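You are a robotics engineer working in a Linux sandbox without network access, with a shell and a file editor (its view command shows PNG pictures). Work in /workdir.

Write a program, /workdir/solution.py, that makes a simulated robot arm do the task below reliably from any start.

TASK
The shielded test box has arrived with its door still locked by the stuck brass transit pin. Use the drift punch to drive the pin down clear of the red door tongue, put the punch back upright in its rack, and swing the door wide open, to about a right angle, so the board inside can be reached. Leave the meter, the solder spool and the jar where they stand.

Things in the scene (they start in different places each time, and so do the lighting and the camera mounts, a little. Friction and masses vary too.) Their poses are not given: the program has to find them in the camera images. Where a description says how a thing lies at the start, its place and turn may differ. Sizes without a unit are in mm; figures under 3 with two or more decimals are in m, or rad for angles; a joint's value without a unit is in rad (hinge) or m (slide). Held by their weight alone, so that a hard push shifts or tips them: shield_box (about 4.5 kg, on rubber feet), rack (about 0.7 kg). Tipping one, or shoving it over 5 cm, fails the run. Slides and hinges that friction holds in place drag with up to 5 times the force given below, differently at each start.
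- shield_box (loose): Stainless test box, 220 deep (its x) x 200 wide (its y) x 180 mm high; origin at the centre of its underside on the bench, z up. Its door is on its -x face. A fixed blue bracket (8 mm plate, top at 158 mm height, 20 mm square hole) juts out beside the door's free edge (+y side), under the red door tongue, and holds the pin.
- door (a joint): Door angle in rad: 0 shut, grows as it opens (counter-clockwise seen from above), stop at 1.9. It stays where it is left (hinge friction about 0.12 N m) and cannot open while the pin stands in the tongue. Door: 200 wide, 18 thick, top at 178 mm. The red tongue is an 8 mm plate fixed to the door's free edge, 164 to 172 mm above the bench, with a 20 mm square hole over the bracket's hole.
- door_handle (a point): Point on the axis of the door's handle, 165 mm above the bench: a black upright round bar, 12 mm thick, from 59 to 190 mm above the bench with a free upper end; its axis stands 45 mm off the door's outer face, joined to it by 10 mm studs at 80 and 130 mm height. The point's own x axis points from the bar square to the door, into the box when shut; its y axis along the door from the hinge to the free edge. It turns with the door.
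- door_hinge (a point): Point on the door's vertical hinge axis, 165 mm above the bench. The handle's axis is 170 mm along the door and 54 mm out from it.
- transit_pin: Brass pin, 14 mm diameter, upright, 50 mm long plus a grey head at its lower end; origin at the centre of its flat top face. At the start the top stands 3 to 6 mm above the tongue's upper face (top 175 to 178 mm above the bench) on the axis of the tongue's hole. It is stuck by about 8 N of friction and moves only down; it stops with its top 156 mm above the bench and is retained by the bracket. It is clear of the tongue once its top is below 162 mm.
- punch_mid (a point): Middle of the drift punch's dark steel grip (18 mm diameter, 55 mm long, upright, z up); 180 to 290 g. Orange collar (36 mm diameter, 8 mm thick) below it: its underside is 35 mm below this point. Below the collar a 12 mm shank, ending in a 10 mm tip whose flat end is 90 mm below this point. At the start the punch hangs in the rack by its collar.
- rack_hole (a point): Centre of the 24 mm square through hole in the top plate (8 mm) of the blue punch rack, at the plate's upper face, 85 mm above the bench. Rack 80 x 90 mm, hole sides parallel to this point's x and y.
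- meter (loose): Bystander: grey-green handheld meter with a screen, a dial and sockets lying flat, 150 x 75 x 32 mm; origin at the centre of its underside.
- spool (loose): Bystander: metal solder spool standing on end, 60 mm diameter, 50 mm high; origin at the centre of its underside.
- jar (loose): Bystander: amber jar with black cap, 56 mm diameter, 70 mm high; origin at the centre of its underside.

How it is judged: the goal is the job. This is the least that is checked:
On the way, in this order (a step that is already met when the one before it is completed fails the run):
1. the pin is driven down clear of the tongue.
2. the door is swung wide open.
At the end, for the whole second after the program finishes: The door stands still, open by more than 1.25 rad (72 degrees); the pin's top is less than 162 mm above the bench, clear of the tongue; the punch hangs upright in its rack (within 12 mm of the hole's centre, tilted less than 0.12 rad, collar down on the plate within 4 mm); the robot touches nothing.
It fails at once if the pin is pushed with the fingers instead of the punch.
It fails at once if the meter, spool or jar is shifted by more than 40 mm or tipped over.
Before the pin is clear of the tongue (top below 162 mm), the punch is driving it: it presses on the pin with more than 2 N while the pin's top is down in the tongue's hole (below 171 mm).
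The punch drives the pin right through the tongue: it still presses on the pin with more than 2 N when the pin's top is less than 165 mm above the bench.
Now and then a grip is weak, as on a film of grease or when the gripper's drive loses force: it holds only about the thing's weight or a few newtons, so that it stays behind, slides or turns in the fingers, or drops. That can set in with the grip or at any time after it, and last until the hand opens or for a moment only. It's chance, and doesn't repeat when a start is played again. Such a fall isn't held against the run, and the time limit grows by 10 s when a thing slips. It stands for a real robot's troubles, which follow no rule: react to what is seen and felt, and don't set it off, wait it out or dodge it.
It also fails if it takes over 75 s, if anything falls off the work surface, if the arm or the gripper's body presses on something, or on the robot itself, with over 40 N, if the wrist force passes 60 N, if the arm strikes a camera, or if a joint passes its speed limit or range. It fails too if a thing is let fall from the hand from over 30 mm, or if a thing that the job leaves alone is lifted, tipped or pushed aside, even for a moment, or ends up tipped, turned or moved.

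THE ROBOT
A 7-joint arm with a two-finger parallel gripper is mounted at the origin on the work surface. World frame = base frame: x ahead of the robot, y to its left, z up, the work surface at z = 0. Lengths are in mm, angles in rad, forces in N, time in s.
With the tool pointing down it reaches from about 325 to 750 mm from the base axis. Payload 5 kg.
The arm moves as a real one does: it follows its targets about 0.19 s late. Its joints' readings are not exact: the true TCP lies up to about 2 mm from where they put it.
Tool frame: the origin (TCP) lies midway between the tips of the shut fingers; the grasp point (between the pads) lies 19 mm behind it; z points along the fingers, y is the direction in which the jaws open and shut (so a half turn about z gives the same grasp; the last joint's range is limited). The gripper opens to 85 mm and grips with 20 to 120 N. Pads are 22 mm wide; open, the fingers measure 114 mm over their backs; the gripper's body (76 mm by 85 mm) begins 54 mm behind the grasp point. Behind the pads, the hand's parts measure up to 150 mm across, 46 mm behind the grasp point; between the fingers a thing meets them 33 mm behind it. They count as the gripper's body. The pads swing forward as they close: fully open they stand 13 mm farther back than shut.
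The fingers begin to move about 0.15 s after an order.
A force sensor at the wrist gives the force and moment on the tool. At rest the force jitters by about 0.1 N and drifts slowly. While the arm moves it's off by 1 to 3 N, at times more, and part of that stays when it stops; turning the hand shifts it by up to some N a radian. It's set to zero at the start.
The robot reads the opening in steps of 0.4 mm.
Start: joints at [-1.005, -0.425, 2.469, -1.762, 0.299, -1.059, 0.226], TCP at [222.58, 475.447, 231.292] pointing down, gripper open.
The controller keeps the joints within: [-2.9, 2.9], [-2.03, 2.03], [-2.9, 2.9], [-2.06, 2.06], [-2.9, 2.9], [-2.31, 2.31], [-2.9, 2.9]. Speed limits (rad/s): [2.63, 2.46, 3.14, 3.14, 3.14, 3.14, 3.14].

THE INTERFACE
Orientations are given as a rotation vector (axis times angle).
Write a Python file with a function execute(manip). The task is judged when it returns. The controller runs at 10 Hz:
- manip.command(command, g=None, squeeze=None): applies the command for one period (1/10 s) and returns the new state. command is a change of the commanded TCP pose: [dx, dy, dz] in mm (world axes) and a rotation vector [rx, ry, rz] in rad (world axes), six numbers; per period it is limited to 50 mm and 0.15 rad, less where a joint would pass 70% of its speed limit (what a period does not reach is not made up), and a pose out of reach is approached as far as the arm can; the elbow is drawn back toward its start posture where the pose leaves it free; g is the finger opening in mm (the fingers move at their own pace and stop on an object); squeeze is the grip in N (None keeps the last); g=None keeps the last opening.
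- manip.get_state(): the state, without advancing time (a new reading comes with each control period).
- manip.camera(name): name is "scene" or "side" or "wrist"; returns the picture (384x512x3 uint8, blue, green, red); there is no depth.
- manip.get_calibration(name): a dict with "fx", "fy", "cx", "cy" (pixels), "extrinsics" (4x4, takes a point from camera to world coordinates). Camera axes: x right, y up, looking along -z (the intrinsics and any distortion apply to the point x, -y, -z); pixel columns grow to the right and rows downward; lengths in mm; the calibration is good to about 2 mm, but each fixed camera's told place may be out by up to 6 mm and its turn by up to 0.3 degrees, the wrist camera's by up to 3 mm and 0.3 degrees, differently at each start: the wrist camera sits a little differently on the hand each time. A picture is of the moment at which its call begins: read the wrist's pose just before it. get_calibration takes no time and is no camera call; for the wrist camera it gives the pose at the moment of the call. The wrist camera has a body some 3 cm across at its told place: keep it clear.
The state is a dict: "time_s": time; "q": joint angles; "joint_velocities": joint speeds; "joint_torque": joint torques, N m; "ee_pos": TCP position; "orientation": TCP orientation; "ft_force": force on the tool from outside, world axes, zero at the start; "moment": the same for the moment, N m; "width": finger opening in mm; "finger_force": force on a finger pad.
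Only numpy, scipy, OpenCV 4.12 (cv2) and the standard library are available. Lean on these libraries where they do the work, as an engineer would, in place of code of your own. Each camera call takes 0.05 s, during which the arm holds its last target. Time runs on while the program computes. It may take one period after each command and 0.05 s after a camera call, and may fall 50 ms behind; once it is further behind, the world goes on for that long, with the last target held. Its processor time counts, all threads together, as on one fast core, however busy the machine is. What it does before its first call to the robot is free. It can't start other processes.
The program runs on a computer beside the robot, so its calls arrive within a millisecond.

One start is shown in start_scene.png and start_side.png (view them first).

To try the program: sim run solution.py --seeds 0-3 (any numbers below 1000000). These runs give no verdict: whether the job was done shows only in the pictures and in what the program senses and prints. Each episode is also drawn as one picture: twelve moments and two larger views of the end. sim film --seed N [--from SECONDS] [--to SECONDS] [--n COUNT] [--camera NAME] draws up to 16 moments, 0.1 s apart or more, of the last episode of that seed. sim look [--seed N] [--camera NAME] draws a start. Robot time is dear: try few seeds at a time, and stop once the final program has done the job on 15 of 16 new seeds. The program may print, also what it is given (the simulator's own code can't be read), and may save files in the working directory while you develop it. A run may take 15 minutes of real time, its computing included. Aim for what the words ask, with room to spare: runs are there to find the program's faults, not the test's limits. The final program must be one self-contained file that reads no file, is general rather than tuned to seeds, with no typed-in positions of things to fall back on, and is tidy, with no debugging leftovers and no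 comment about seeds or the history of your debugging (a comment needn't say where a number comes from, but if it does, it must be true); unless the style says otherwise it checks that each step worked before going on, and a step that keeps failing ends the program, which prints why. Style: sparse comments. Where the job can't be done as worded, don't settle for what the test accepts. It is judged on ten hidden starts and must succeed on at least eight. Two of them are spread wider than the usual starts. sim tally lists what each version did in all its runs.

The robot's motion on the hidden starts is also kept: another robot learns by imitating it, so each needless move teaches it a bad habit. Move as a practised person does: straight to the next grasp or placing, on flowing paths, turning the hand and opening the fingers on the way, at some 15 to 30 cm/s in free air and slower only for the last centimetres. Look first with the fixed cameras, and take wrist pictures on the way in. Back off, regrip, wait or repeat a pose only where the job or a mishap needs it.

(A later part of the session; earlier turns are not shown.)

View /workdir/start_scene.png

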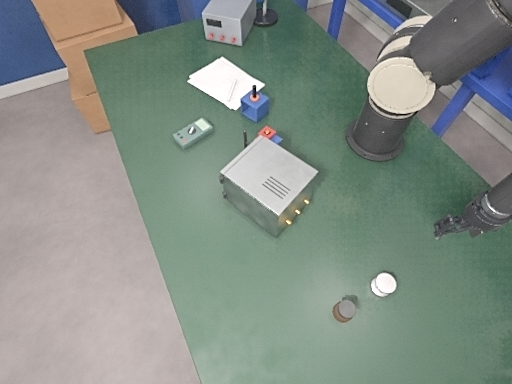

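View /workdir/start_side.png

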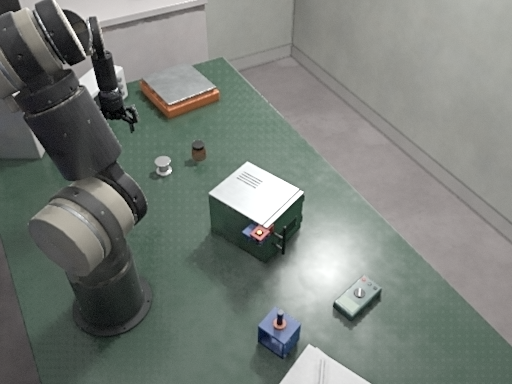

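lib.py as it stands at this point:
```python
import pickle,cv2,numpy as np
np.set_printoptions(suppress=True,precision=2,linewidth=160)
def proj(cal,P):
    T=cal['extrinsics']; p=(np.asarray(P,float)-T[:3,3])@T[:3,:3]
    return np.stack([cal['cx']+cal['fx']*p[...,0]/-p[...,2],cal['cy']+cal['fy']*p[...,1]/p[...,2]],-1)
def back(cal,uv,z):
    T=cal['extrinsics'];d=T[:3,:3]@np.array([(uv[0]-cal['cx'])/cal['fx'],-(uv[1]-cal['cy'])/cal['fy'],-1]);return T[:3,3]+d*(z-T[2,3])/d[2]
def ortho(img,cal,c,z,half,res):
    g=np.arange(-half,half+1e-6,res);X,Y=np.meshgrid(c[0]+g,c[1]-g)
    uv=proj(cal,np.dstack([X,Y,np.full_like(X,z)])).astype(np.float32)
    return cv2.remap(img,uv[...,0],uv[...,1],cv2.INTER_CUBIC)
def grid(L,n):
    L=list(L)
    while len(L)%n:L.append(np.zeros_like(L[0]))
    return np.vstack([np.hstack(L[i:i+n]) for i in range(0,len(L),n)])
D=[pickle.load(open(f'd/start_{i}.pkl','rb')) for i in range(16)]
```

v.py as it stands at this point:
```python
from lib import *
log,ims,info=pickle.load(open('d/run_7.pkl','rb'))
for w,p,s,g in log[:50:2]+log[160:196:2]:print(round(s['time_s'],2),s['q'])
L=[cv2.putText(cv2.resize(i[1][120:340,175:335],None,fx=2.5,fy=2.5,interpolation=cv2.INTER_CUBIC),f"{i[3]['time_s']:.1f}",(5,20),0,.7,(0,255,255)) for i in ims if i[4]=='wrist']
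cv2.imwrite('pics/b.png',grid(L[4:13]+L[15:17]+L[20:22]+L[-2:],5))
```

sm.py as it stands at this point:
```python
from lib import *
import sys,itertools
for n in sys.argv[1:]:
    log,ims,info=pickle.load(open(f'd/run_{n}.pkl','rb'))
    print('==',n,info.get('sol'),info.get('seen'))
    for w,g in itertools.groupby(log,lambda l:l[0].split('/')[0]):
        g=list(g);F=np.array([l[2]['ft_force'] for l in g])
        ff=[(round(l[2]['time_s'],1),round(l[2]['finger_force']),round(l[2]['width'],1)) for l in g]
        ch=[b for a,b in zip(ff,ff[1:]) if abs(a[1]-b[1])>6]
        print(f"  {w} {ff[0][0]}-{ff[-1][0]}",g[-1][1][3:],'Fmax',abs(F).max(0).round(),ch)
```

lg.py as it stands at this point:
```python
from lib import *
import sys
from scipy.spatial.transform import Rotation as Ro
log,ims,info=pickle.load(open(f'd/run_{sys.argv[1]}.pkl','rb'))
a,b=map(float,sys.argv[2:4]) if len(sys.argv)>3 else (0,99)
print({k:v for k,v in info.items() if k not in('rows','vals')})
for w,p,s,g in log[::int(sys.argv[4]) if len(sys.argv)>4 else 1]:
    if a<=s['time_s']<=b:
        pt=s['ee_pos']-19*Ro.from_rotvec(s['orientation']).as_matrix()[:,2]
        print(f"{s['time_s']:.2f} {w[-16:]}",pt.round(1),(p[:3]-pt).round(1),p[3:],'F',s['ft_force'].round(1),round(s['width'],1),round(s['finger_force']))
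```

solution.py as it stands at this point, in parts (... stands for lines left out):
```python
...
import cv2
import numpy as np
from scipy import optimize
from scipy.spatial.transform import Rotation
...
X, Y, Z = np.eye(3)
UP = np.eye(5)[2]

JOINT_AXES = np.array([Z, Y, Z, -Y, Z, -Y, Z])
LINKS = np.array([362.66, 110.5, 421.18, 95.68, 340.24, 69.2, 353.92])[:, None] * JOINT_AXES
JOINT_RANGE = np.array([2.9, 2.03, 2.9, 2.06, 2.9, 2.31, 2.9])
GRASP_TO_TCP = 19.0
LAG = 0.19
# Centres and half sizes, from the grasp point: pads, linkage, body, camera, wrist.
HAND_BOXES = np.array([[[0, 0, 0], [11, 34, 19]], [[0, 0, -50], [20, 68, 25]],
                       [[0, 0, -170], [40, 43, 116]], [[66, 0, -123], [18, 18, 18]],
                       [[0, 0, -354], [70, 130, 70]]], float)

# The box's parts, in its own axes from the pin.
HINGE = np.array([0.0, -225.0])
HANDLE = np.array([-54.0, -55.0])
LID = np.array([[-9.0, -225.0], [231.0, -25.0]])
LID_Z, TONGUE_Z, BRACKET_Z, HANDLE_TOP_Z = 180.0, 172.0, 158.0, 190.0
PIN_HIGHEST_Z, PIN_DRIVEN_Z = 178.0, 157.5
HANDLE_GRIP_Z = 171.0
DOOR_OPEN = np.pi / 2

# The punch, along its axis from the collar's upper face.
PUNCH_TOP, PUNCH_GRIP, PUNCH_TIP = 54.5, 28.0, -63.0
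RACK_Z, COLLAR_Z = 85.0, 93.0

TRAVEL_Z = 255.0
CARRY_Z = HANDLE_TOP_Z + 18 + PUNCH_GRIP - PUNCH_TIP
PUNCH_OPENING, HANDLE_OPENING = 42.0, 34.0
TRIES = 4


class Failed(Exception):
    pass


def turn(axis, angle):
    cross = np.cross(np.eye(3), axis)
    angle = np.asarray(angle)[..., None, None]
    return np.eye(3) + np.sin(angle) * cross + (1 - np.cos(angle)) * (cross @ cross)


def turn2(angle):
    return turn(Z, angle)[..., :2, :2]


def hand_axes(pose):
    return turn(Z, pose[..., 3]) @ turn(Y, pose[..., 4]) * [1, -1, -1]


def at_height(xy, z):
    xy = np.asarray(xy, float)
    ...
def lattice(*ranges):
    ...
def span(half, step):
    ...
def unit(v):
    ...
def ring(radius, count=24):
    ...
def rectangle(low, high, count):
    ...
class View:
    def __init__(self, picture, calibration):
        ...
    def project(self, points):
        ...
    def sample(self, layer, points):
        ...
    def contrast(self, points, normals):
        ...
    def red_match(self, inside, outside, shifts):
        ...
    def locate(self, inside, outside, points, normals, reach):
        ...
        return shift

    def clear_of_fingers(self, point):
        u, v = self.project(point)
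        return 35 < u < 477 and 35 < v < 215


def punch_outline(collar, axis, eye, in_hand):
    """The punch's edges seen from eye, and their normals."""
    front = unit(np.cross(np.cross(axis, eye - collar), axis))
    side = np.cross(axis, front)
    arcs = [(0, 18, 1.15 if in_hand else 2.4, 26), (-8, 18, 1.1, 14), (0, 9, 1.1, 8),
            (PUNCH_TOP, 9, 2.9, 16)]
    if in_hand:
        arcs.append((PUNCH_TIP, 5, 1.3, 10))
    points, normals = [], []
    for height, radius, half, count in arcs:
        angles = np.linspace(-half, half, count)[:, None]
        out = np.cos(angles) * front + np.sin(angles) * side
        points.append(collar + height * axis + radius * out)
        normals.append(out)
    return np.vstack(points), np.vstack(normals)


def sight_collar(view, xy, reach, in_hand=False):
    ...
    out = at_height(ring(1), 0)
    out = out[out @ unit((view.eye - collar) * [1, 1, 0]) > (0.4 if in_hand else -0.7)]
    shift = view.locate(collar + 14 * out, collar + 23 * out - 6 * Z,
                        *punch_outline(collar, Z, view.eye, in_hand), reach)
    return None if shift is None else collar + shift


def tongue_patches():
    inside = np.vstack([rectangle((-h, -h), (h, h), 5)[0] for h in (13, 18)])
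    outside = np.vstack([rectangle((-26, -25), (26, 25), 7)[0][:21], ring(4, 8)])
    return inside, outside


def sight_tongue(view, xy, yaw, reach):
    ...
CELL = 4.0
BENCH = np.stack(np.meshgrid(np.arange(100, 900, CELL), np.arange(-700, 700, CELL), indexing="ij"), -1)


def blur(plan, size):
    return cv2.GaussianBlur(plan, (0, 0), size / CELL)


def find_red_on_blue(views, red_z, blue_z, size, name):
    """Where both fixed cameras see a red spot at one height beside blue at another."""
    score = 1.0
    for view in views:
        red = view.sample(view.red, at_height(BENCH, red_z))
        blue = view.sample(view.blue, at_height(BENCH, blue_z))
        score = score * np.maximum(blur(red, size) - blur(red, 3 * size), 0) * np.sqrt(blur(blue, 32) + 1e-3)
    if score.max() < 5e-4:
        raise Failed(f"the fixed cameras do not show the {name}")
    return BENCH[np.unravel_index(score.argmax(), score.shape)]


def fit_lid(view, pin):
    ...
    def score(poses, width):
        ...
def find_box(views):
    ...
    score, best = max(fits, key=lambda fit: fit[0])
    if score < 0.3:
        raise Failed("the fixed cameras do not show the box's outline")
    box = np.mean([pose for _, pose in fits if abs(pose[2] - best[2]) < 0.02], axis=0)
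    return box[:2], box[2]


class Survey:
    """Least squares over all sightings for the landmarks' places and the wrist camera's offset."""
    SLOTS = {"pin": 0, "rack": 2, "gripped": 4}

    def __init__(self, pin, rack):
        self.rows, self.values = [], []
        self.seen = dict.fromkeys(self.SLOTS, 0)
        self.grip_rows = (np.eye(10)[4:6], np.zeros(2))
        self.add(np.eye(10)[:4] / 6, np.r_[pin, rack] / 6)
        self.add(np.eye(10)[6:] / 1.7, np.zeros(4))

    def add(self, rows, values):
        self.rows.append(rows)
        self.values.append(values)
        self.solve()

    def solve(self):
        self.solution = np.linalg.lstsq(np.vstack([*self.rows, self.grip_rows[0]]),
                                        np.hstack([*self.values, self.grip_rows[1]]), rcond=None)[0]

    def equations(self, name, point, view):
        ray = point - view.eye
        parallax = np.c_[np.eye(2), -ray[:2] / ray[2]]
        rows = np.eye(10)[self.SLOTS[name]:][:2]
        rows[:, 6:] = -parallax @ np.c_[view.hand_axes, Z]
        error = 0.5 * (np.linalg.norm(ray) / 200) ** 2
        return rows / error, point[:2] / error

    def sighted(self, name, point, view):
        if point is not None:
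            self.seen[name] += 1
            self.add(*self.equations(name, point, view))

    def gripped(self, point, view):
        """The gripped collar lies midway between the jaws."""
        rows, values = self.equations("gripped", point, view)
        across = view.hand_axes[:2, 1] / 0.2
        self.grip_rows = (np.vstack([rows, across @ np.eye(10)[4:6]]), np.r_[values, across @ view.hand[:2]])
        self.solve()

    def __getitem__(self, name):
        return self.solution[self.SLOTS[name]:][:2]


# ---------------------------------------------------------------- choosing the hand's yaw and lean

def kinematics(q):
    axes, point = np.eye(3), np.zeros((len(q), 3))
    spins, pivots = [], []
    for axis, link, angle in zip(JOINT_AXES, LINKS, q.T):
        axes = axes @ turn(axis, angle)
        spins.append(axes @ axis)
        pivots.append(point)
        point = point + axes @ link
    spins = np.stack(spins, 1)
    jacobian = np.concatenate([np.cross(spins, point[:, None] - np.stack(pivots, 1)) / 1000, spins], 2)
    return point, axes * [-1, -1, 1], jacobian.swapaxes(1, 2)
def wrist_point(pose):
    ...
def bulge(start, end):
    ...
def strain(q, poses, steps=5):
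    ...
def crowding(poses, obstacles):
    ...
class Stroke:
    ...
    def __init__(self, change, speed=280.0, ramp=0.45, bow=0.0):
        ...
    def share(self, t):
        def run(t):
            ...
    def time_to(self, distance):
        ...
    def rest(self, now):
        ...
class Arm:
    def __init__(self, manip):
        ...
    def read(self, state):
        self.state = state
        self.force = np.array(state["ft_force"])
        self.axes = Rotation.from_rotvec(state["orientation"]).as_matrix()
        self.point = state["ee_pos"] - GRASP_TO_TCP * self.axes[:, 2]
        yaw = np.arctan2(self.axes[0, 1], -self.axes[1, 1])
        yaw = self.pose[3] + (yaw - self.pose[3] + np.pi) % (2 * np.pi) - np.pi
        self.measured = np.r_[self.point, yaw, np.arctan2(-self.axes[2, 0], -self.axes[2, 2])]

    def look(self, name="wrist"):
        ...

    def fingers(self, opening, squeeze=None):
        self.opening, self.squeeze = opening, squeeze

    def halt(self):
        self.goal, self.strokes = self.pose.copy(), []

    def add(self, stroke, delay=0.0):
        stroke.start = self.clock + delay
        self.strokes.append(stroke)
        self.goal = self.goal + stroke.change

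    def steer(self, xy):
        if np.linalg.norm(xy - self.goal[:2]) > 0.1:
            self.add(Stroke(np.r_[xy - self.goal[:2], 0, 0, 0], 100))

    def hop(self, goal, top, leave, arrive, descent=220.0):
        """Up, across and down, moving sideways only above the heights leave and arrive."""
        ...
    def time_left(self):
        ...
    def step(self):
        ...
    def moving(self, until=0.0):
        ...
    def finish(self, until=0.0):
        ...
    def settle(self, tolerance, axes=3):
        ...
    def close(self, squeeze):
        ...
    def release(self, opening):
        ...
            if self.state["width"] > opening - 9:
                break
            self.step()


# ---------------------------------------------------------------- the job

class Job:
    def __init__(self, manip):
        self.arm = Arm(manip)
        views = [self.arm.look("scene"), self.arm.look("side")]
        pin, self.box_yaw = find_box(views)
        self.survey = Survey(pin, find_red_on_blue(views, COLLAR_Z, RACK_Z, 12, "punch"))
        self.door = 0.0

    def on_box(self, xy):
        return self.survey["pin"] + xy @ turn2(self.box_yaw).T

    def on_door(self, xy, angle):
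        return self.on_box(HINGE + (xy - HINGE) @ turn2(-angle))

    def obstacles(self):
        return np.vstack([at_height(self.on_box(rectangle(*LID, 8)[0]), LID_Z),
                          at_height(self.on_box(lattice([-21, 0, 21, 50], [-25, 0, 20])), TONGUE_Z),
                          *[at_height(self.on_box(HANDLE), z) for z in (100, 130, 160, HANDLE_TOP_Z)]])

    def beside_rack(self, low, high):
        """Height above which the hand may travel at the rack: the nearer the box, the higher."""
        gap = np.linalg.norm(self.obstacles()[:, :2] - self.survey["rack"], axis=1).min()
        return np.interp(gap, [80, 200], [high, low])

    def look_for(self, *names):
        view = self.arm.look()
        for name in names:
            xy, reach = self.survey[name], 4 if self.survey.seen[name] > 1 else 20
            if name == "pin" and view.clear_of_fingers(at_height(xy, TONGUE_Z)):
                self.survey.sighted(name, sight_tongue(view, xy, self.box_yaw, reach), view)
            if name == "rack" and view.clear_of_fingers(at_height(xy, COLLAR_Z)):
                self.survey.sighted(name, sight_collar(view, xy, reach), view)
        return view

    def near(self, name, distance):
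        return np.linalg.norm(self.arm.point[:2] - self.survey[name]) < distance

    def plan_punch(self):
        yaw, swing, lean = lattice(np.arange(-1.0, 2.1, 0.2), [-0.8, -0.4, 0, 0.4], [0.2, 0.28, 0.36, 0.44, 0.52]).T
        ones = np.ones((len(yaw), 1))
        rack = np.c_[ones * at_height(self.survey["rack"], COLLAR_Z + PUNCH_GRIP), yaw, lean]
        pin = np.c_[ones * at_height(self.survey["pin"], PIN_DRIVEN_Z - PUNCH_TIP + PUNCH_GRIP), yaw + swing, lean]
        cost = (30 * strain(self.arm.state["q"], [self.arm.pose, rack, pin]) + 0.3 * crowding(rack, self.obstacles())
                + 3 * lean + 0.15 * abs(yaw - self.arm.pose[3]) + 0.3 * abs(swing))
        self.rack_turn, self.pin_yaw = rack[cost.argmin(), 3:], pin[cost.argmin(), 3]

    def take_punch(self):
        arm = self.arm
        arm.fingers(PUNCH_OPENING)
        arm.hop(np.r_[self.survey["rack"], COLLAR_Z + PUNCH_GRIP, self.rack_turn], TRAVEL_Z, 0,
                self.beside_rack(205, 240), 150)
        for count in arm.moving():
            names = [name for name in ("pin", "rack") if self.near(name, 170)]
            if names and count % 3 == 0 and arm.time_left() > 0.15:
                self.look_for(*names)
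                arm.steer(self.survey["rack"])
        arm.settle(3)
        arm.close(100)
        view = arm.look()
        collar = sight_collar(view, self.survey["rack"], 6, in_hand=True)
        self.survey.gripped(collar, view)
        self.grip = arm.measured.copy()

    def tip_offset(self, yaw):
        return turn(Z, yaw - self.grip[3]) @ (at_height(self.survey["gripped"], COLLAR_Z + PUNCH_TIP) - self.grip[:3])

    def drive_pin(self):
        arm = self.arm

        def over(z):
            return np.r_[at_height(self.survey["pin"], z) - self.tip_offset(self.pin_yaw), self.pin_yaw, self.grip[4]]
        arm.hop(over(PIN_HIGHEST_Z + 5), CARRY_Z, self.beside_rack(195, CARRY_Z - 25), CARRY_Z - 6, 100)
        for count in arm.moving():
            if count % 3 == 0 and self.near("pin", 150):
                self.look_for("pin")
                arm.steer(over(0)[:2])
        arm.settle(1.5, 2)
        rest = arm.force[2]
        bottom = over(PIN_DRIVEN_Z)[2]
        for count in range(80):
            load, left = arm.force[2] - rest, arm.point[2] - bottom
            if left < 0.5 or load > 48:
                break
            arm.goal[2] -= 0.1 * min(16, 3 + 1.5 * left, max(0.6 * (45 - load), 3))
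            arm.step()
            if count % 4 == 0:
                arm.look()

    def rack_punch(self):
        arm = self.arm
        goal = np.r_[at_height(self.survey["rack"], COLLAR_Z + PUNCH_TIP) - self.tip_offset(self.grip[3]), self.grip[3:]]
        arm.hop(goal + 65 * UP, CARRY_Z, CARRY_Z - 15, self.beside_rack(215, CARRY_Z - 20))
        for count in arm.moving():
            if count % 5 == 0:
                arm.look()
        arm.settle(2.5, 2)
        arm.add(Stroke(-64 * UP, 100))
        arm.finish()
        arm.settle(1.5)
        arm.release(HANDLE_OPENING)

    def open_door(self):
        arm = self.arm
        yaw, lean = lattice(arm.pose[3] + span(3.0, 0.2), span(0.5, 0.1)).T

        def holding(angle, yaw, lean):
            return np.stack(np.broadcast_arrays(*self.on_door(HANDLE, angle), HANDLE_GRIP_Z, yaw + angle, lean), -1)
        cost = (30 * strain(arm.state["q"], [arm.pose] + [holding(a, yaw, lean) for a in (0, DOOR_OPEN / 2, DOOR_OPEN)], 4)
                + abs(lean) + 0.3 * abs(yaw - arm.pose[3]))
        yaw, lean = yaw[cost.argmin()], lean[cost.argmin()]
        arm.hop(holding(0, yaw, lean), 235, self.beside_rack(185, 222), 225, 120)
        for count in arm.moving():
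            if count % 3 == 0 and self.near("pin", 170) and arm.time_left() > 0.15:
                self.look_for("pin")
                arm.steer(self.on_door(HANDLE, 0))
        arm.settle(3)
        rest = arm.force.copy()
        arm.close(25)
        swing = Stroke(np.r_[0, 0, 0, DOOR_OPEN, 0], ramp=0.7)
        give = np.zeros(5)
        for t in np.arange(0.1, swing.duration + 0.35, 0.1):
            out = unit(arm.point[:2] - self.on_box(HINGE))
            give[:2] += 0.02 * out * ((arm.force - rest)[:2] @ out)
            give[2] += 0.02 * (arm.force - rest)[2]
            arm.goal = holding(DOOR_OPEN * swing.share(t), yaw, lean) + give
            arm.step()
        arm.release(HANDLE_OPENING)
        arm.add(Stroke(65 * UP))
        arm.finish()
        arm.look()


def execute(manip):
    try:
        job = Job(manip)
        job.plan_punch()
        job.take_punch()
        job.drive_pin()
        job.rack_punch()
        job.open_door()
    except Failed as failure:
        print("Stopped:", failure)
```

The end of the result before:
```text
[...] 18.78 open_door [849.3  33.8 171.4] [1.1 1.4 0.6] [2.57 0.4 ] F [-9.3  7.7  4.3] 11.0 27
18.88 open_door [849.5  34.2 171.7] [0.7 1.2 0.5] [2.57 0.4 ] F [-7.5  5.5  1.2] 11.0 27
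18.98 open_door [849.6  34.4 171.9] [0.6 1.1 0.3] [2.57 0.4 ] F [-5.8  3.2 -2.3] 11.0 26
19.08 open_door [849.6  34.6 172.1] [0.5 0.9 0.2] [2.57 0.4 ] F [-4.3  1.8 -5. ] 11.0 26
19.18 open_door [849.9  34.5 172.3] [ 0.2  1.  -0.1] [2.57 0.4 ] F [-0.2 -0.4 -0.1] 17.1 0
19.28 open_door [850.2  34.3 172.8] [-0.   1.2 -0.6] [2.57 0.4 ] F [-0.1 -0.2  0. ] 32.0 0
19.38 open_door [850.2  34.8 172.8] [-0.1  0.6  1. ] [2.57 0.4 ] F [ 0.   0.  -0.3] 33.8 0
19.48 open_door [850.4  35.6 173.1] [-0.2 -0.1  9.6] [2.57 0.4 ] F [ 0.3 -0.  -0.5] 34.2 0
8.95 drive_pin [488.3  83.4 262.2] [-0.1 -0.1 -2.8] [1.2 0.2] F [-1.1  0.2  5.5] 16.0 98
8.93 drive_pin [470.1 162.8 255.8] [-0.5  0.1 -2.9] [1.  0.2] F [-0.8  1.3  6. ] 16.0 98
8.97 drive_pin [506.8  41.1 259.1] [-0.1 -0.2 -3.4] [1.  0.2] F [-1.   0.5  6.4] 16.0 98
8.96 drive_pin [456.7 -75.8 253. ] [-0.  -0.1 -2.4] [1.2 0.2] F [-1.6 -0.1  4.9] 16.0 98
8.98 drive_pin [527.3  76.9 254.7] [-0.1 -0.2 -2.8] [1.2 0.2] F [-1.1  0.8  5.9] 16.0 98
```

```bash
cd /workdir; cp solution.py v1.py; python - <<'E'
s=open('solution.py').read()
def between(a,b,new):
    global s
    i=s.index(a);j=s.index(b,i) if b else len(s);s=s[:i]+new+s[j:]
def rep(a,b):
    global s
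    assert a in s,a
    s=s.replace(a,b)
rep("LAG = 0.19\n","")
rep("PIN_HIGHEST_Z, PIN_DRIVEN_Z = 178.0, 157.5","PIN_HIGHEST_Z, PIN_CLEAR_Z, PIN_DRIVEN_Z = 178.0, 162.0, 158.5")
rep("RACK_Z, COLLAR_Z = 85.0, 93.0","""COLLAR_RADIUS, GRIP_RADIUS = 18.0, 9.0
LYING_TILT = np.pi / 2 + np.arctan((COLLAR_RADIUS - GRIP_RADIUS) / PUNCH_TOP)
RACK_Z, COLLAR_Z = 85.0, 93.0""")
rep("TRIES = 4","""# The pads swing forward under load: a hard squeeze would press the collar onto the rack.
PUNCH_SQUEEZE, HANDLE_SQUEEZE = 35.0, 25.0
MISHAPS_ALLOWED = 5""")
rep('''class Failed(Exception):
    pass
''','''class Failed(Exception):
    """The job cannot go on."""


class Mishap(Exception):
    """A step went wrong and is worth another try."""
''')
rep('''def hand_axes(pose):''','''def wrap(angle):
    return (angle + np.pi) % (2 * np.pi) - np.pi


def stack(*parts):
    return np.stack(np.broadcast_arrays(*parts), -1)


def hand_axes(pose):''')
rep("self.pose[3] + (yaw - self.pose[3] + np.pi) % (2 * np.pi) - np.pi","self.pose[3] + wrap(yaw - self.pose[3])")
between("def punch_outline","def tongue_patches",'''def punch_arcs(axis, toward_eye, arcs):
    """Points and normals of the near sides of circles (height, radius, half angle, count)."""
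    front = unit(np.cross(np.cross(axis, toward_eye), axis))
    side = np.cross(axis, front)
    points, normals = [], []
    for height, radius, half, count in arcs:
        angles = np.linspace(-half, half, count)[:, None]
        out = np.cos(angles) * front + np.sin(angles) * side
        points.append(height * axis + radius * out)
        normals.append(out)
    return np.vstack(points), np.vstack(normals)


COLLAR_FACE = [(0, 14, 1.2, 10)]
COLLAR_SURROUND = [(-8, 23, 1.2, 10)]
COLLAR_EDGES = [(0, COLLAR_RADIUS, 1.3, 20), (-8, COLLAR_RADIUS, 1.3, 20), (0, GRIP_RADIUS, 1.1, 8)]
TOP_EDGE = [(PUNCH_TOP, GRIP_RADIUS, 3.0, 20)]
TIP_EDGE = [(PUNCH_TIP, 5, 1.4, 16)]


def sight_collar(view, xy, reach, gripped=False):
    """The collar of the punch as it hangs in the rack, or None."""
    collar = at_height(xy, COLLAR_Z)
    parts = [COLLAR_FACE, COLLAR_SURROUND, COLLAR_EDGES + TOP_EDGE]
    if not gripped:
        parts = [part + [(0, radius, 2.3, 20)] for part, radius in zip(parts, (14, 24, COLLAR_RADIUS))]
    (inside, _), (outside, _), (points, normals) = (punch_arcs(Z, view.eye - collar, part) for part in parts)
    shift = view.locate(collar + inside, collar + outside, collar + points, normals, reach)
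    return None if shift is None else collar + shift


def sight_slip(view, collar, axis):
    """The gripped punch's new collar and axis if it has moved between the pads, else None."""
    jaws = view.hand_axes[:, 1]
    across = unit(np.cross(jaws, collar - view.eye))
    plane = np.array([across, np.cross(across, jaws)])
    (face, _), (surround, _), rim, whole = (
        punch_arcs(axis, view.eye - collar, part)
        for part in (COLLAR_FACE, COLLAR_SURROUND, COLLAR_EDGES, COLLAR_EDGES + TOP_EDGE + TIP_EDGE))

    shifts = lattice(span(22, 0.5), np.arange(-12, 31, 2))
    centres = collar + (shifts @ plane)[:, None]
    red = view.sample(view.red, centres + face).mean(1) - 0.3 * view.sample(view.red, centres + surround).mean(1)
    scores = view.contrast(centres + rim[0], rim[1]) + red
    if scores[(abs(shifts) <= [0.5, 2]).all(1)].max() > scores.max() - 0.04:
        return None

    best = np.r_[shifts[scores.argmax()], 0]
    for ranges in (([0], span(3, 1.5), span(0.7, 0.01)), (span(0.4, 0.2), span(2, 0.5), span(0.02, 0.005))):
        trials = best + lattice(*ranges)
        turns = turn(jaws, -trials[:, 2])
        scores = view.contrast(collar + (trials[:, :2] @ plane)[:, None] + whole[0] @ turns, whole[1] @ turns)
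        best = trials[(scores - 0.1 * abs(trials[:, 2])).argmax()]
    return collar + best[:2] @ plane, turn(jaws, best[2]) @ axis


def lying_axis(heading):
    return turn(Z, heading) @ turn(Y, LYING_TILT) @ Z


def sight_lying_punch(view, collar):
    """Collar and heading of the grip's end for a punch that lies on its side, or None."""
    shift, match = view.red_match(collar + at_height(np.vstack([ring(3, 6), ring(9, 12), ring(15, 16)]), 0),
                                  collar + at_height(ring(30), 0), lattice(span(45, 3), span(45, 3), [0]))
    if match < 0.12:
        return None
    collar = collar + shift
    ray = unit(collar - view.eye)
    heights = np.r_[np.linspace(8, 52, 8), -2, -6, np.linspace(-20, -45, 4), -54, -60][:, None]
    radii = np.repeat([GRIP_RADIUS, COLLAR_RADIUS, 6, 5], [8, 2, 4, 2])[:, None]

    def fit(heading, centres):
        axis = lying_axis(heading)
        side = unit(np.cross(axis, ray))
        ends, _ = punch_arcs(axis, -ray, [(0, COLLAR_RADIUS, 1.1, 8), (-8, COLLAR_RADIUS, 1.1, 8),
                                          (PUNCH_TOP, GRIP_RADIUS, 1.0, 5), (PUNCH_TIP, 5, 0.8, 3)])
        points = np.vstack([heights * axis + radii * side, heights * axis - radii * side, ends])
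        normals = np.repeat([side, axis], [2 * len(heights), len(ends)], axis=0)
        band, _ = punch_arcs(axis, -ray, [(-4, COLLAR_RADIUS, 1.2, 8)])
        scores = (view.contrast(centres[:, None] + points, normals)
                  + 0.5 * view.sample(view.red, centres[:, None] + band).mean(1))
        return scores.max(), heading, centres[scores.argmax()]

    heading = 0.0
    for turns, steps in ((span(np.pi, 0.06), span(9, 1.5)), (span(0.06, 0.015), span(2, 0.4))):
        centres = collar + lattice(steps, steps, [0])
        _, heading, collar = max((fit(h, centres) for h in heading + turns), key=lambda f: f[0])
    return collar, heading


''')
rep('''def find_red_on_blue''','''def spots(plan, size):
    return np.maximum(blur(plan, size) - blur(plan, 3 * size), 0)


def find_red_on_blue''')
rep("np.maximum(blur(red, size) - blur(red, 3 * size), 0) *","spots(red, size) *")
between("class Survey","# ------",'''class Survey:
    """Least squares over all sightings for the landmarks' places and the wrist camera's offset.

    The last four unknowns are that offset in the hand's axes and an error of height.
    """
    SLOTS = {"pin": 0, "rack": 2, "punch": 4, "gripped": 6}
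    UNKNOWNS = np.eye(12)

    def __init__(self, pin, rack):
        self.equations = {"camera": [(self.UNKNOWNS[8:] / 1.7, np.zeros(4))]}
        self.restart("pin", pin)
        self.restart("rack", rack)

    def __getitem__(self, name):
        return self.columns(name) @ self.solution

    def columns(self, name):
        return self.UNKNOWNS[self.SLOTS[name]:][:2].copy()

    def sightings(self, name):
        return len(self.equations[name]) - 1

    def offset(self, axes):
        return np.c_[axes, Z] @ self.solution[8:]

    def restart(self, name, xy):
        self.equations[name] = []
        self.add(name, self.columns(name), xy, 6.0)

    def add(self, name, rows, values, error):
        self.equations[name].append((rows / error, values / error))
        rows, values = zip(*sum(self.equations.values(), []))
        self.solution = np.linalg.lstsq(np.vstack(rows), np.hstack(values), rcond=None)[0]

    def sighted(self, name, point, view):
        if point is None:
            return
        ray = point - view.eye
        rows = self.columns(name)
        rows[:, 8:] = -np.c_[np.eye(2), -ray[:2] / ray[2]] @ np.c_[view.hand_axes, Z]
        self.add(name, rows, point[:2], 0.5 * (np.linalg.norm(ray) / 200) ** 2)

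    def gripped(self, point, view):
        """The gripped collar lies midway between the jaws."""
        self.restart("gripped", point[:2])
        self.sighted("gripped", point, view)
        jaws = view.hand_axes[:2, 1]
        self.add("gripped", jaws @ self.columns("gripped"), jaws @ view.hand[:2], 0.2)


''')
rep('''    def add(self, stroke, delay=0.0):''','''    def back_off(self, change=0.0):
        """Withdraw the target, which leads the arm, to where the arm is."""
        self.goal, self.strokes = self.measured + change, []
        self.step()

    def add(self, stroke, delay=0.0):''')
between("class Job:",None,'''class Job:
    def __init__(self, manip):
        self.arm = Arm(manip)
        self.first_views = self.fixed_views()
        pin, self.box_yaw = find_box(self.first_views)
        self.survey = Survey(pin, find_red_on_blue(self.first_views, COLLAR_Z, RACK_Z, 12, "punch"))
        self.punch = "untouched"
        self.pin_down = False
        self.door = 0.0

    def run(self):
        mishaps = 0
        while self.door < DOOR_OPEN - 0.15:
            try:
                self.next_step()
            except Mishap as mishap:
                mishaps += 1
                if mishaps > MISHAPS_ALLOWED:
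                    raise Failed(f"too many mishaps, the last: {mishap}") from None
                print("Mishap:", mishap)

    def next_step(self):
        if self.punch == "lost":
            self.find_punch()
        elif self.punch == "held":
            self.rack_punch()
        elif not self.pin_down:
            rack_pose, pin_yaw = self.plan_punch()
            self.take_punch(rack_pose)
            self.carry_to_pin(pin_yaw)
            self.drive_pin()
        else:
            self.take_handle()
            self.swing_door()

    # The scene

    def on_box(self, xy):
        return self.survey["pin"] + xy @ turn2(-self.box_yaw)

    def on_door(self, xy, angle):
        return self.on_box(HINGE + (xy - HINGE) @ turn2(-angle))

    def box_points(self):
        walls = self.on_box(rectangle(*LID, 8)[0])
        return np.vstack([*[at_height(walls, z) for z in np.linspace(20, LID_Z, 5)],
                          at_height(self.on_box(lattice(*np.linspace(*LID, 4).T)), LID_Z),
                          at_height(self.on_box(lattice([-21, 0, 21, 50], [-25, 0, 20])), TONGUE_Z),
                          *[at_height(self.on_box(HANDLE), z) for z in np.linspace(60, HANDLE_TOP_Z, 5)]])

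    def rack_points(self):
        return np.vstack([at_height(self.survey["rack"] + ring(52, 12), z) for z in (20, 50, RACK_Z)])

    def travel_height(self, xy, low, high):
        """Height above which the hand may move sideways at xy: the nearer the box, the higher."""
        return np.interp(np.linalg.norm(self.box_points()[:, :2] - xy, axis=1).min(), [80, 200], [high, low])

    def near(self, name, distance):
        return np.linalg.norm(self.arm.point[:2] - self.survey[name]) < distance

    def fixed_views(self):
        return [self.arm.look("scene"), self.arm.look("side")]

    def look_for(self, *names):
        view = self.arm.look()
        for name in names:
            xy, reach = self.survey[name], 6 if self.survey.sightings(name) > 1 else 20
            if view.clear_of_fingers(at_height(xy, TONGUE_Z if name == "pin" else COLLAR_Z)):
                point = sight_tongue(view, xy, self.box_yaw, reach) if name == "pin" else sight_collar(view, xy, reach)
                self.survey.sighted(name, point, view)
        return view

    # The punch in the hand: its collar (as the wrist camera sees it) and axis, in the hand's axes

    def note_grip(self, seen_collar, axis):
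        arm = self.arm
        self.held_collar, self.held_axis = (seen_collar - arm.point) @ arm.axes, axis @ arm.axes
        self.upright_lean = np.arctan2(-self.held_axis[0], -self.held_axis[2])
        self.punch = "held"

    def tip(self, pose):
        axes = hand_axes(pose)
        return pose[:3] + axes @ (self.held_collar + PUNCH_TIP * self.held_axis) + self.survey.offset(axes)

    def tip_over(self, name, z, yaw):
        pose = np.r_[0, 0, 0, yaw, self.upright_lean]
        return np.r_[at_height(self.survey[name], z) - self.tip(pose), pose[3:]]

    def check_held(self):
        if self.arm.state["width"] < 1.5 * GRIP_RADIUS:
            self.arm.halt()
            self.punch = "lost"
            raise Mishap("the punch left the fingers")

    def has_slipped(self, view):
        moved = sight_slip(view, view.hand + view.hand_axes @ self.held_collar, view.hand_axes @ self.held_axis)
        if moved:
            self.note_grip(*moved)
        return moved is not None

    def close_on_punch(self):
        width = self.arm.close(PUNCH_SQUEEZE)
        if abs(width - 2 * GRIP_RADIUS) > 3:
            self.let_go("the fingers missed the punch's grip")

    def let_go(self, why):
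        self.arm.release(PUNCH_OPENING)
        self.punch = "lost"
        raise Mishap(why)

    # The steps

    def plan_punch(self):
        arm = self.arm
        yaw, swing, lean = lattice(np.arange(-1.0, 2.1, 0.2), [-0.8, -0.4, 0, 0.4], np.linspace(0.2, 0.52, 5)).T
        rack = stack(*self.survey["rack"], COLLAR_Z + PUNCH_GRIP, yaw, lean)
        pin = stack(*self.survey["pin"], PIN_DRIVEN_Z - PUNCH_TIP + PUNCH_GRIP, yaw + swing, lean)
        cost = (30 * strain(arm.state["q"], [arm.measured, rack, pin]) + 0.3 * crowding(rack, self.box_points())
                + 3 * lean + 0.15 * abs(yaw - arm.pose[3]) + 0.3 * abs(swing))
        return rack[cost.argmin()], pin[cost.argmin(), 3]

    def take_punch(self, pose):
        arm = self.arm
        target = "rack" if self.punch == "untouched" else "punch"
        self.survey.restart("punch", self.survey["rack"])
        arm.fingers(PUNCH_OPENING)
        arm.hop(pose, TRAVEL_Z, 225, self.travel_height(pose[:2], 205, 240), 150)
        for count in arm.moving():
            names = [name for name in ("pin", target) if self.near(name, 170)]
            if names and count % 3 == 0 and arm.time_left() > 0.15:
                self.look_for(*names)
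                arm.steer(self.survey[target])
        if not self.survey.sightings(target):
            self.let_go("the wrist camera does not show the punch in its rack")
        arm.settle(3)
        self.close_on_punch()
        if arm.state["finger_force"] < 0.7 * PUNCH_SQUEEZE:
            arm.release(HANDLE_OPENING)
            self.close_on_punch()
        view = arm.look()
        collar = sight_collar(view, self.survey[target], 6, gripped=True)
        if collar is None:
            self.let_go("the punch's collar does not show between the fingers")
        self.survey.gripped(collar, view)
        self.note_grip(at_height(self.survey["gripped"], COLLAR_Z) - self.survey.offset(arm.axes), Z)

    def carry_to_pin(self, yaw):
        arm = self.arm
        gripped_lean, gripped_collar = self.upright_lean, self.held_collar
        hover = PIN_HIGHEST_Z + 4
        arm.hop(self.tip_over("pin", hover, yaw), CARRY_Z,
                self.travel_height(arm.point[:2], 200, CARRY_Z - 25), CARRY_Z - 6, 100)
        for count in arm.moving():
            self.check_held()
            if count % 3 == 0 and self.near("pin", 230):
                if self.has_slipped(self.look_for("pin")) and (
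                        abs(self.upright_lean - gripped_lean) > 0.1
                        or np.linalg.norm(self.held_collar - gripped_collar) > 6):
                    arm.back_off()
                    raise Mishap("the punch slipped in the fingers")
                arm.steer(self.tip_over("pin", hover, yaw))
        if not self.survey.sightings("pin"):
            raise Mishap("the wrist camera does not show the tongue")
        arm.settle(1.5, axes=2)

    def drive_pin(self):
        """Push to a depth between clear and the pin's stop, slowly if the pin is stiff."""
        arm = self.arm
        unloaded, friction, slipped = arm.force[2], 0.0, False
        for count in range(130):
            self.check_held()
            load, z = arm.force[2] - unloaded, self.tip(arm.measured)[2]
            if load > 48 or (z < PIN_CLEAR_Z and load > max(friction, 8) + 6):
                break
            if (count % 4 == 0 or z < PIN_DRIVEN_Z) and self.has_slipped(arm.look()):
                slipped, z = True, self.tip(arm.measured)[2]
            askew = (abs(self.upright_lean - arm.measured[4]) > 0.12
                     or np.linalg.norm(self.tip(arm.measured)[:2] - self.survey["pin"]) > 4.5)
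            if z < PIN_DRIVEN_Z or askew:
                break
            if z > PIN_CLEAR_Z:
                friction = max(friction, load)
            speed = min(16, 3 + 1.5 * (z - PIN_DRIVEN_Z))
            if friction > 18:
                speed = min(speed, 4)
                arm.fingers(0.0, 100.0)
            arm.goal[2] -= 0.1 * speed
            arm.step()
        self.pin_down = z < PIN_CLEAR_Z - 1 and load > 3
        if load > 14 or slipped:
            arm.back_off(0.5 * UP)
        if not self.pin_down:
            raise Mishap(f"the push ended with the punch's tip at {z:.0f} mm and {load:.0f} N")
        if slipped and abs(self.upright_lean - arm.measured[4]) < 0.05:
            self.regrip_on_pin()

    def regrip_on_pin(self):
        """Renew a slipping grip while the punch stands in the tongue's hole."""
        self.arm.release(30.0)
        self.arm.close(PUNCH_SQUEEZE)
        self.check_held()
        self.has_slipped(self.arm.look())

    def rack_punch(self):
        arm = self.arm
        hover, seated = RACK_Z + 12, COLLAR_Z + PUNCH_TIP
        poses = np.array([self.tip_over("rack", seated, yaw) for yaw in arm.pose[3] + span(3.6, 0.2)])
        cost = (30 * strain(arm.state["q"], [arm.measured, poses], 8) + 0.3 * crowding(poses, self.box_points())
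                + abs(poses[:, 3] - arm.pose[3]))
        yaw = poses[cost.argmin(), 3]
        top = self.tip_over("rack", HANDLE_TOP_Z + 18, yaw)[2]
        arm.hop(self.tip_over("rack", hover, yaw), top, top - 15,
                self.travel_height(self.survey["rack"], top - 70, top - 20))
        slipped = False
        for count in arm.moving(until=0.15):
            self.check_held()
            if count % 3 == 0 and self.near("rack", 120) and self.has_slipped(arm.look()):
                slipped = True
                arm.steer(self.tip_over("rack", hover, yaw))
        if slipped or np.linalg.norm((arm.measured - arm.goal)[:2]) > 4:
            arm.finish()
            arm.settle(2.5, axes=2)
        unloaded = arm.force[2]
        arm.add(Stroke((seated - hover + (2.5 if slipped else 1.2)) * UP, 35 if slipped else 100))
        for _ in arm.moving():
            self.check_held()
            if arm.force[2] - unloaded > 8:
                arm.back_off(UP)
        arm.settle(2)
        if self.tip(arm.measured)[2] > seated + 25:
            raise Mishap("the punch does not enter the rack's hole")
        arm.release(HANDLE_OPENING)
        collar = sight_collar(arm.look(), self.survey["rack"], 10, gripped=True)
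        if collar is None or np.linalg.norm(collar[:2] - self.survey["rack"]) > 11:
            self.let_go("the punch does not hang in its rack")
        self.punch = "racked"

    def take_handle(self):
        arm = self.arm
        yaw, lean = lattice(arm.pose[3] + span(3.0, 0.2), span(0.6, 0.1)).T
        poses = [stack(*self.on_door(HANDLE, angle), HANDLE_GRIP_Z, yaw + angle - self.door, lean)
                 for angle in np.linspace(self.door, DOOR_OPEN, 3)]
        cost = 30 * strain(arm.state["q"], [arm.measured, *poses], 4) + abs(lean) + 0.3 * abs(yaw - arm.pose[3])
        arm.fingers(HANDLE_OPENING)
        arm.hop(poses[0][cost.argmin()], 235, self.travel_height(arm.point[:2], 190, 222), 225, 120)
        for count in arm.moving():
            if self.door == 0 and count % 3 == 0 and self.near("pin", 170) and arm.time_left() > 0.15:
                self.look_for("pin")
                arm.steer(self.on_door(HANDLE, 0))
        arm.settle(3)

    def swing_door(self):
        """Grip the handle and turn with it about the hinge, yielding to forces across the arc."""
        arm = self.arm
        unloaded, (yaw, lean), start = arm.force, arm.goal[3:], self.door
        arm.close(HANDLE_SQUEEZE)
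        swing = Stroke(np.r_[0, 0, 0, DOOR_OPEN - start, 0], ramp=0.7)
        give, blocked = np.zeros(3), False
        for t in np.arange(0.1, swing.duration + 0.25, 0.1):
            load = arm.force - unloaded
            blocked = np.linalg.norm(load[:2]) > 28
            if blocked or arm.state["width"] < 7:
                arm.back_off()
                break
            out = at_height(unit(arm.point[:2] - self.on_box(HINGE)), 0)
            give += 0.02 * (load @ out) * out + 0.015 * load[2] * Z
            turned = swing.change[3] * swing.share(t)
            arm.goal = np.r_[at_height(self.on_door(HANDLE, start + turned), HANDLE_GRIP_Z) + give, yaw + turned, lean]
            arm.step()
        arm.release(HANDLE_OPENING)
        arm.add(Stroke(65 * UP))
        arm.finish()
        self.door = self.door_angle()
        if blocked and self.door < 0.06:
            self.pin_down = False
            raise Mishap("the door is still locked")
        if self.door < DOOR_OPEN - 0.15:
            raise Mishap(f"the door stayed at {self.door:.2f} rad")

    def door_angle(self):
        """Where on its arc the cameras see the red tongue."""
        angles = np.arange(0, 1.9, 0.005)
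        inside, outside = (at_height(self.on_door(patch, angles), TONGUE_Z) for patch in tongue_patches())
        shifts = [view.red_match(inside[0], outside[0], lattice(span(14, 1), span(14, 1), [0]))[0]
                  for view in self.first_views] + [-self.survey.offset(self.arm.axes)]
        score = sum(view.sample(view.red, inside + shift).mean(1) - view.sample(view.red, outside + shift).mean(1)
                    for view, shift in zip([*self.fixed_views(), self.arm.look()], shifts))
        if score.max() < 0.25:
            raise Failed("no camera shows the door's tongue")
        return angles[score > 0.95 * score.max()].mean()

    # A dropped punch

    def find_punch(self):
        arm = self.arm
        arm.fingers(PUNCH_OPENING)
        arm.add(Stroke(max(TRAVEL_Z - arm.goal[2], 0) * UP))
        arm.finish()
        arm.settle(5)
        wrist, views = arm.look(), self.fixed_views()
        in_rack = at_height(self.survey["rack"] + ring(14), COLLAR_Z)
        around = at_height(self.survey["rack"] + ring(28), COLLAR_Z)
        matches = [view.red_match(in_rack, around, lattice(span(12, 2), span(12, 2), [0]))[1] for view in (wrist, *views)]
        if max(matches) > 0.55:
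            self.punch = "racked"
            return
        fresh = [view.red * (cv2.dilate(first.red, np.ones((3, 3))) < 0.3) for view, first in zip(views, self.first_views)]
        best, collar = 0.04, None
        on_lid = (abs((BENCH - self.survey["pin"]) @ turn2(self.box_yaw) - LID.mean(0)) < np.ptp(LID, axis=0) / 2).all(-1)
        within_reach = abs(np.linalg.norm(BENCH, axis=-1) - 530) < 270
        for floor, area in ((0, ~on_lid), (LID_Z, on_lid)):
            plane = at_height(BENCH, floor + COLLAR_RADIUS)
            score = sum(spots(view.sample(red, plane), 10) for view, red in zip(views, fresh))
            score = score * (1 + 10 * spots(wrist.sample(wrist.red, plane), 10)) * area * within_reach
            if score.max() > best:
                best, collar = score.max(), plane[np.unravel_index(score.argmax(), score.shape)]
        if collar is None:
            raise Mishap("the dropped punch is nowhere to be seen")
        self.pick_up(*self.watch_punch(collar))

    def watch_punch(self, collar):
        """Look down on the lying punch until it has stopped rolling."""
        arm = self.arm
        yaw, lean = lattice(arm.pose[3] + span(2.4, 0.3), [-0.2, 0, 0.2]).T
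        poses = stack(*collar[:2], max(TRAVEL_Z, collar[2] + 100), yaw, lean)
        cost = 30 * strain(arm.state["q"], [arm.measured, poses]) + 0.3 * abs(yaw - arm.pose[3]) + abs(lean)
        arm.hop(poses[cost.argmin()], TRAVEL_Z, 225, 225)
        arm.finish()
        last = None
        for _ in range(25):
            arm.step()
            arm.step()
            view = arm.look()
            view.eye = view.eye + self.survey.offset(arm.axes)
            seen = sight_lying_punch(view, collar)
            if seen is None:
                break
            collar, heading = seen
            if last and np.linalg.norm(collar - last[0]) < 1.5 and abs(wrap(heading - last[1])) < 0.04:
                return seen
            last = seen
        raise Mishap("the dropped punch does not lie where it was seen")

    def lying_grips(self, collar, heading, slants):
        """Poses that grip the lying punch with the wrist slanted toward its top, and their upright leans."""
        point = collar + (PUNCH_GRIP + 2) * lying_axis(heading)
        nearest = np.round((self.arm.pose[3] - heading) / np.pi)
        half_turns, slant = lattice(nearest + span(1, 1), slants).T
        sign = np.cos(np.pi * half_turns)
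        poses = stack(*point[:2], collar[2] + 7, heading + np.pi * half_turns, sign * slant)
        return poses, sign * (slant - LYING_TILT)

    def racking_grips(self, places):
        """For each place (collar, heading), the best grip from which the punch can be racked, and its cost."""
        arm = self.arm
        poses, leans = (np.concatenate(part) for part in zip(*(self.lying_grips(*p, [0.65, 0.85, 1.05]) for p in places)))
        cost = (30 * strain(arm.state["q"], [arm.measured, poses], 8)
                + 0.3 * crowding(poses, np.vstack([self.box_points(), self.rack_points()]))
                + 0.1 * abs(poses[:, 3] - arm.pose[3]) + 0.3 * abs(leans) + 0.3 * (leans < 0))
        kinds, kind = np.unique(leans.round(3), return_inverse=True)
        lean, yaw = lattice(kinds, span(2.8, 0.4)).T
        racked = stack(*self.survey["rack"], COLLAR_Z + PUNCH_GRIP, yaw, lean)
        racking = 30 * strain(arm.state["q"], [arm.measured, racked], 8) + 0.3 * crowding(racked, self.box_points())
        cost = (cost + racking.reshape(len(kinds), -1).min(1)[kind]).reshape(len(places), -1)
        return poses.reshape(*cost.shape, 5)[np.arange(len(places)), cost.argmin(1)], cost.min(1)

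    def pick_up(self, collar, heading):
        """Grip the lying punch aslant so that it can be stood up; if the arm cannot, re-lay it first."""
        (pose,), (cost,) = self.racking_grips([(collar, heading)])
        if cost > 2:
            self.relay(collar, heading)
            return
        self.grip_lying(pose)
        seen = collar - self.survey.offset(self.arm.axes)
        jaws = self.arm.axes[:, 1]
        self.note_grip(seen - jaws * ((collar - self.arm.point) @ jaws), lying_axis(heading))

    def grip_lying(self, pose):
        self.arm.hop(pose, TRAVEL_Z, 225, max(TRAVEL_Z - 10, pose[2] + 60), 180)
        self.arm.finish()
        self.arm.settle(2)
        self.close_on_punch()

    def relay(self, collar, heading):
        arm = self.arm
        obstacles = np.vstack([self.box_points(), self.rack_points()])
        changes = lattice(span(50, 50), span(50, 50), [0], span(3.0, 0.6), [0])
        grips, _ = self.lying_grips(collar, heading, span(0.6, 0.3))
        pivot = grips[0, :3]
        places = [(pivot + c[:3] + turn(Z, c[3]) @ (collar - pivot), heading + c[3]) for c in changes]
        gaps = np.array([np.linalg.norm(obstacles - place, axis=1).min() for place, _ in places])
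        cost = self.racking_grips(places)[1] + 0.1 * np.maximum(80 - gaps, 0) + abs(changes) @ [0.01, 0.01, 0, 0.2, 0]
        if collar[2] > LID_Z:
            cost += abs(changes[:, :2]).sum(1)
        grip, change = lattice(np.arange(len(grips)), cost.argsort()[:12]).T
        starts, ends = grips[grip], grips[grip] + changes[change]
        cost = (cost[change] + 30 * strain(arm.state["q"], [arm.measured, starts, ends], 8)
                + 0.3 * (crowding(starts, obstacles) + crowding(ends, obstacles))
                + 0.1 * abs(starts[:, 3] - arm.pose[3]) + 0.5 * abs(starts[:, 4]))
        if cost.min() > 8:
            raise Failed("the dropped punch lies where the hand cannot get at it")
        start, end = starts[cost.argmin()], ends[cost.argmin()]
        self.grip_lying(start)
        hemmed_in = np.linalg.norm(obstacles[:, :2] - start[:2], axis=1).min() < 170
        top = max(TRAVEL_Z if hemmed_in else 0, start[2] + 50)
        arm.hop(end + 2 * UP, top, top - 10, top - 10, 180)
        for _ in arm.moving():
            self.check_held()
        arm.settle(2)
        arm.release(PUNCH_OPENING)


def execute(manip):
    try:
        Job(manip).run()
    except Failed as failure:
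        print("Stopped:", failure)
''')
between("    def steer(","    def hop",'''    def steer(self, goal):
        """Blend in a new goal; coordinates left off its end stay as they are."""
        change = np.r_[goal, self.goal[len(goal):]] - self.goal
        if np.linalg.norm(change) > 0.1:
            self.add(Stroke(change, 100))

''')
open('solution.py','w').write(s)
w=open('wrap.txt').read()
w=w.replace("rows=j.survey.rows,vals=j.survey.values,seen=j.survey.seen","eq=j.survey.equations,seen={k:len(v)-1 for k,v in j.survey.equations.items()}").replace("if x!='run'","if x not in('run','next_step')")
w+='''
_ss=sight_slip
def sight_slip(view,collar,axis):
    r=_ss(view,collar,axis)
    if r: print('SLIP',((r[0]-collar)@view.hand_axes).round(1),round(float(np.cross(axis,r[1])@view.hand_axes[:,1]),3),'at',view.hand.round())
    return r
'''
open('wrap.txt','w').write(w)
E
sed -i "s/not in('rows','vals')/not in('rows','vals','eq')/" lg.py
sed -i "s/info.get('sol'),info.get('seen'))/info.get('sol')[-4:],info.get('seen'),'door',round(info['door'],2),'resid',{k:round(max(np.linalg.norm(r@info['sol']-v)\/abs(r[...,:8]).max() for r,v in e[1:]),1) for k,e in info['eq'].items() if len(e)>1})/" sm.py
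cat > v.py <<'E'
from lib import *
from solution import *
import time
L=[]
for n in(2,3,4,6,7,9,14):
    log,ims,info=pickle.load(open(f'd/run_{n}.pkl','rb'));sol=info['sol'];g=info['grip'];A=hand_axes(g)
    hc=(at_height(sol[4:6],93)-np.c_[A,Z]@sol[6:]-g[:3])@A;ha=Z@A;out=[];out2=[];T=[]
    for w,im,cal,st,name in ims:
        if w.split('/')[0] not in('drive_pin','rack_punch'):continue
        v=View(im,cal);A=v.hand_axes=Rotation.from_rotvec(st['orientation']).as_matrix();p=st['ee_pos']-19*A[:,2]
        c,a=p+A@hc,A@ha
        t=time.process_time();r=sight_slip(v,c,a);T.append(time.process_time()-t);out.append(int(r is not None))
        r=sight_slip(v,c+6*a+2*A[:,0]*0,turn(A[:,1],.1)@a)
        out2.append([*((r[0]-63*r[1]-c+63*a)@turn(Z,g[3]))[::2],np.cross(a,r[1])@A[:,1]*100] if r else [99]*3)
        last=v
    print(n,out,np.mean(T));print(np.array(out2).T.round(1))
    last.eye=last.eye+np.c_[A,Z]@sol[6:];G=lattice(span(30,.2),span(30,.2)).reshape(301,301,2)+sol[2:4]
    o=(last.sample(last.tone,at_height(G,85))**2).clip(0,255).astype(np.uint8);cv2.circle(o,(150,150),60,(0,255,0));L.append(o)
cv2.imwrite('pics/a.png',grid(L,4))
E
OMP_NUM_THREADS=1 python v.py
```

View /workdir/pics/a.png

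```text
2 [1, 1, 1, 1, 1, 1, 1, 1, 1, 1, 0, 1] 0.01201273683333331
[[ -1.7  -0.8  11.5   7.5   4.3   5.1   4.1   3.3   7.6 -12.6  -2.1  -2.1]
 [ -1.6  -0.3   3.    3.    2.8   6.1   4.7   5.2   2.6   5.8  -3.3  -3.3]
 [ -0.5  -0.5  16.4  10.    5.    4.    3.5   2.   10.5 -22.8   0.5   0.5]]
3 [0, 0, 0, 0, 0, 0, 0, 0, 0, 0, 0, 0] 0.006759061666666677
[[-0.8 -0.8 -1.1 -0.8 -1.1 -1.1 -1.1 -0.  -0.8 -0.9 -1.3 -1. ]
 [-3.1 -3.1 -1.8 -1.3 -2.2 -1.7 -1.7 -3.2 -1.7 -2.7 -2.6 -3. ]
 [ 1.5  1.5  0.   0.   0.5  0.   0.   2.5  0.5  1.   0.5  1.5]]
4 [0, 0, 0, 0, 0, 0, 1, 1, 1, 0, 0, 0, 0] 0.007280173307692295
[[-1.7 -1.5  3.2 -1.4  4.  -1.4 -0.5 30.7 26.9 -1.1 -2.1 -1.4 -1.2]
 [-5.5 -5.  -0.2 -3.7 -0.7 -3.7 -5.6  7.8  2.  -5.1 -5.8 -4.6 -6. ]
 [ 1.5  1.5  4.5  0.5  6.   0.5  3.   4.5  6.   2.   1.5  1.   2.5]]
6 [1, 0, 1, 1, 0, 1, 1, 1, 0, 1, 1, 0] 0.00996376358333334
[[-2.3 -1.9 -2.4 -2.1 -1.9 -2.4 27.4 25.1 -2.1 -2.7 -2.6 -1.2]
 [-3.2 -3.2 -3.1 -3.1 -2.8 -3.1  3.1  3.5 -2.7 -3.1 -3.9 -0.3]
 [ 0.5  1.   0.5  1.   0.5  0.5  3.5  1.   0.5  0.   1.  -1. ]]
7 [1, 1, 1, 1, 1, 1, 1, 1, 1, 1, 1, 1, 1, 1] 0.01073157014285713
[[ 0.6 -0.5  0.1  6.5  4.   4.   2.7 -0.6  1.   0.5  0.3 -1.3 -0.6  0.6]
 [ 2.2  2.4  2.   0.7  1.9  1.9  0.7  1.7  1.7  1.9  2.2  2.6  2.   2.2]
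 [-1.5 -3.  -1.5  9.5  4.5  4.5  4.  -2.  -0.5 -1.  -2.  -4.  -2.5 -1.5]]
9 [0, 0, 0, 0, 0, 0, 0, 0, 0, 0, 0, 0, 0, 0] 0.006925756571428655
[[-2.4 -0.9 -0.9 -1.3 -0.5 -0.9  6.1  0.9 -1.6 -0.3 -0.4 -1.2 -1.3 -1.3]
 [ 0.5 -3.1 -3.1 -3.4 -3.5 -3.1  0.7 -5.3 -3.8 -4.8 -4.  -3.9 -3.  -3.8]
 [-4.   1.5  1.5  1.5  2.5  1.5  9.5  6.   1.5  4.   3.   2.   1.   2. ]]
14 [1, 1, 1, 1, 1, 1, 1, 0, 1, 1, 0, 0] 0.009657916333333313
[[ 0.8 -4.1 -1.2  6.9 -1.7  4.7 27.6 25.2 -1.7  2.6 -1.7 -2.4]
 [ 4.2  0.9 -1.3  2.3 -2.5  5.6  5.5  4.6 -2.5  6.  -2.5 -4.8]
 [-1.5 -6.  -0.5 10.   0.   3.5  2.   0.5 -0.   0.   0.   2. ]]
```

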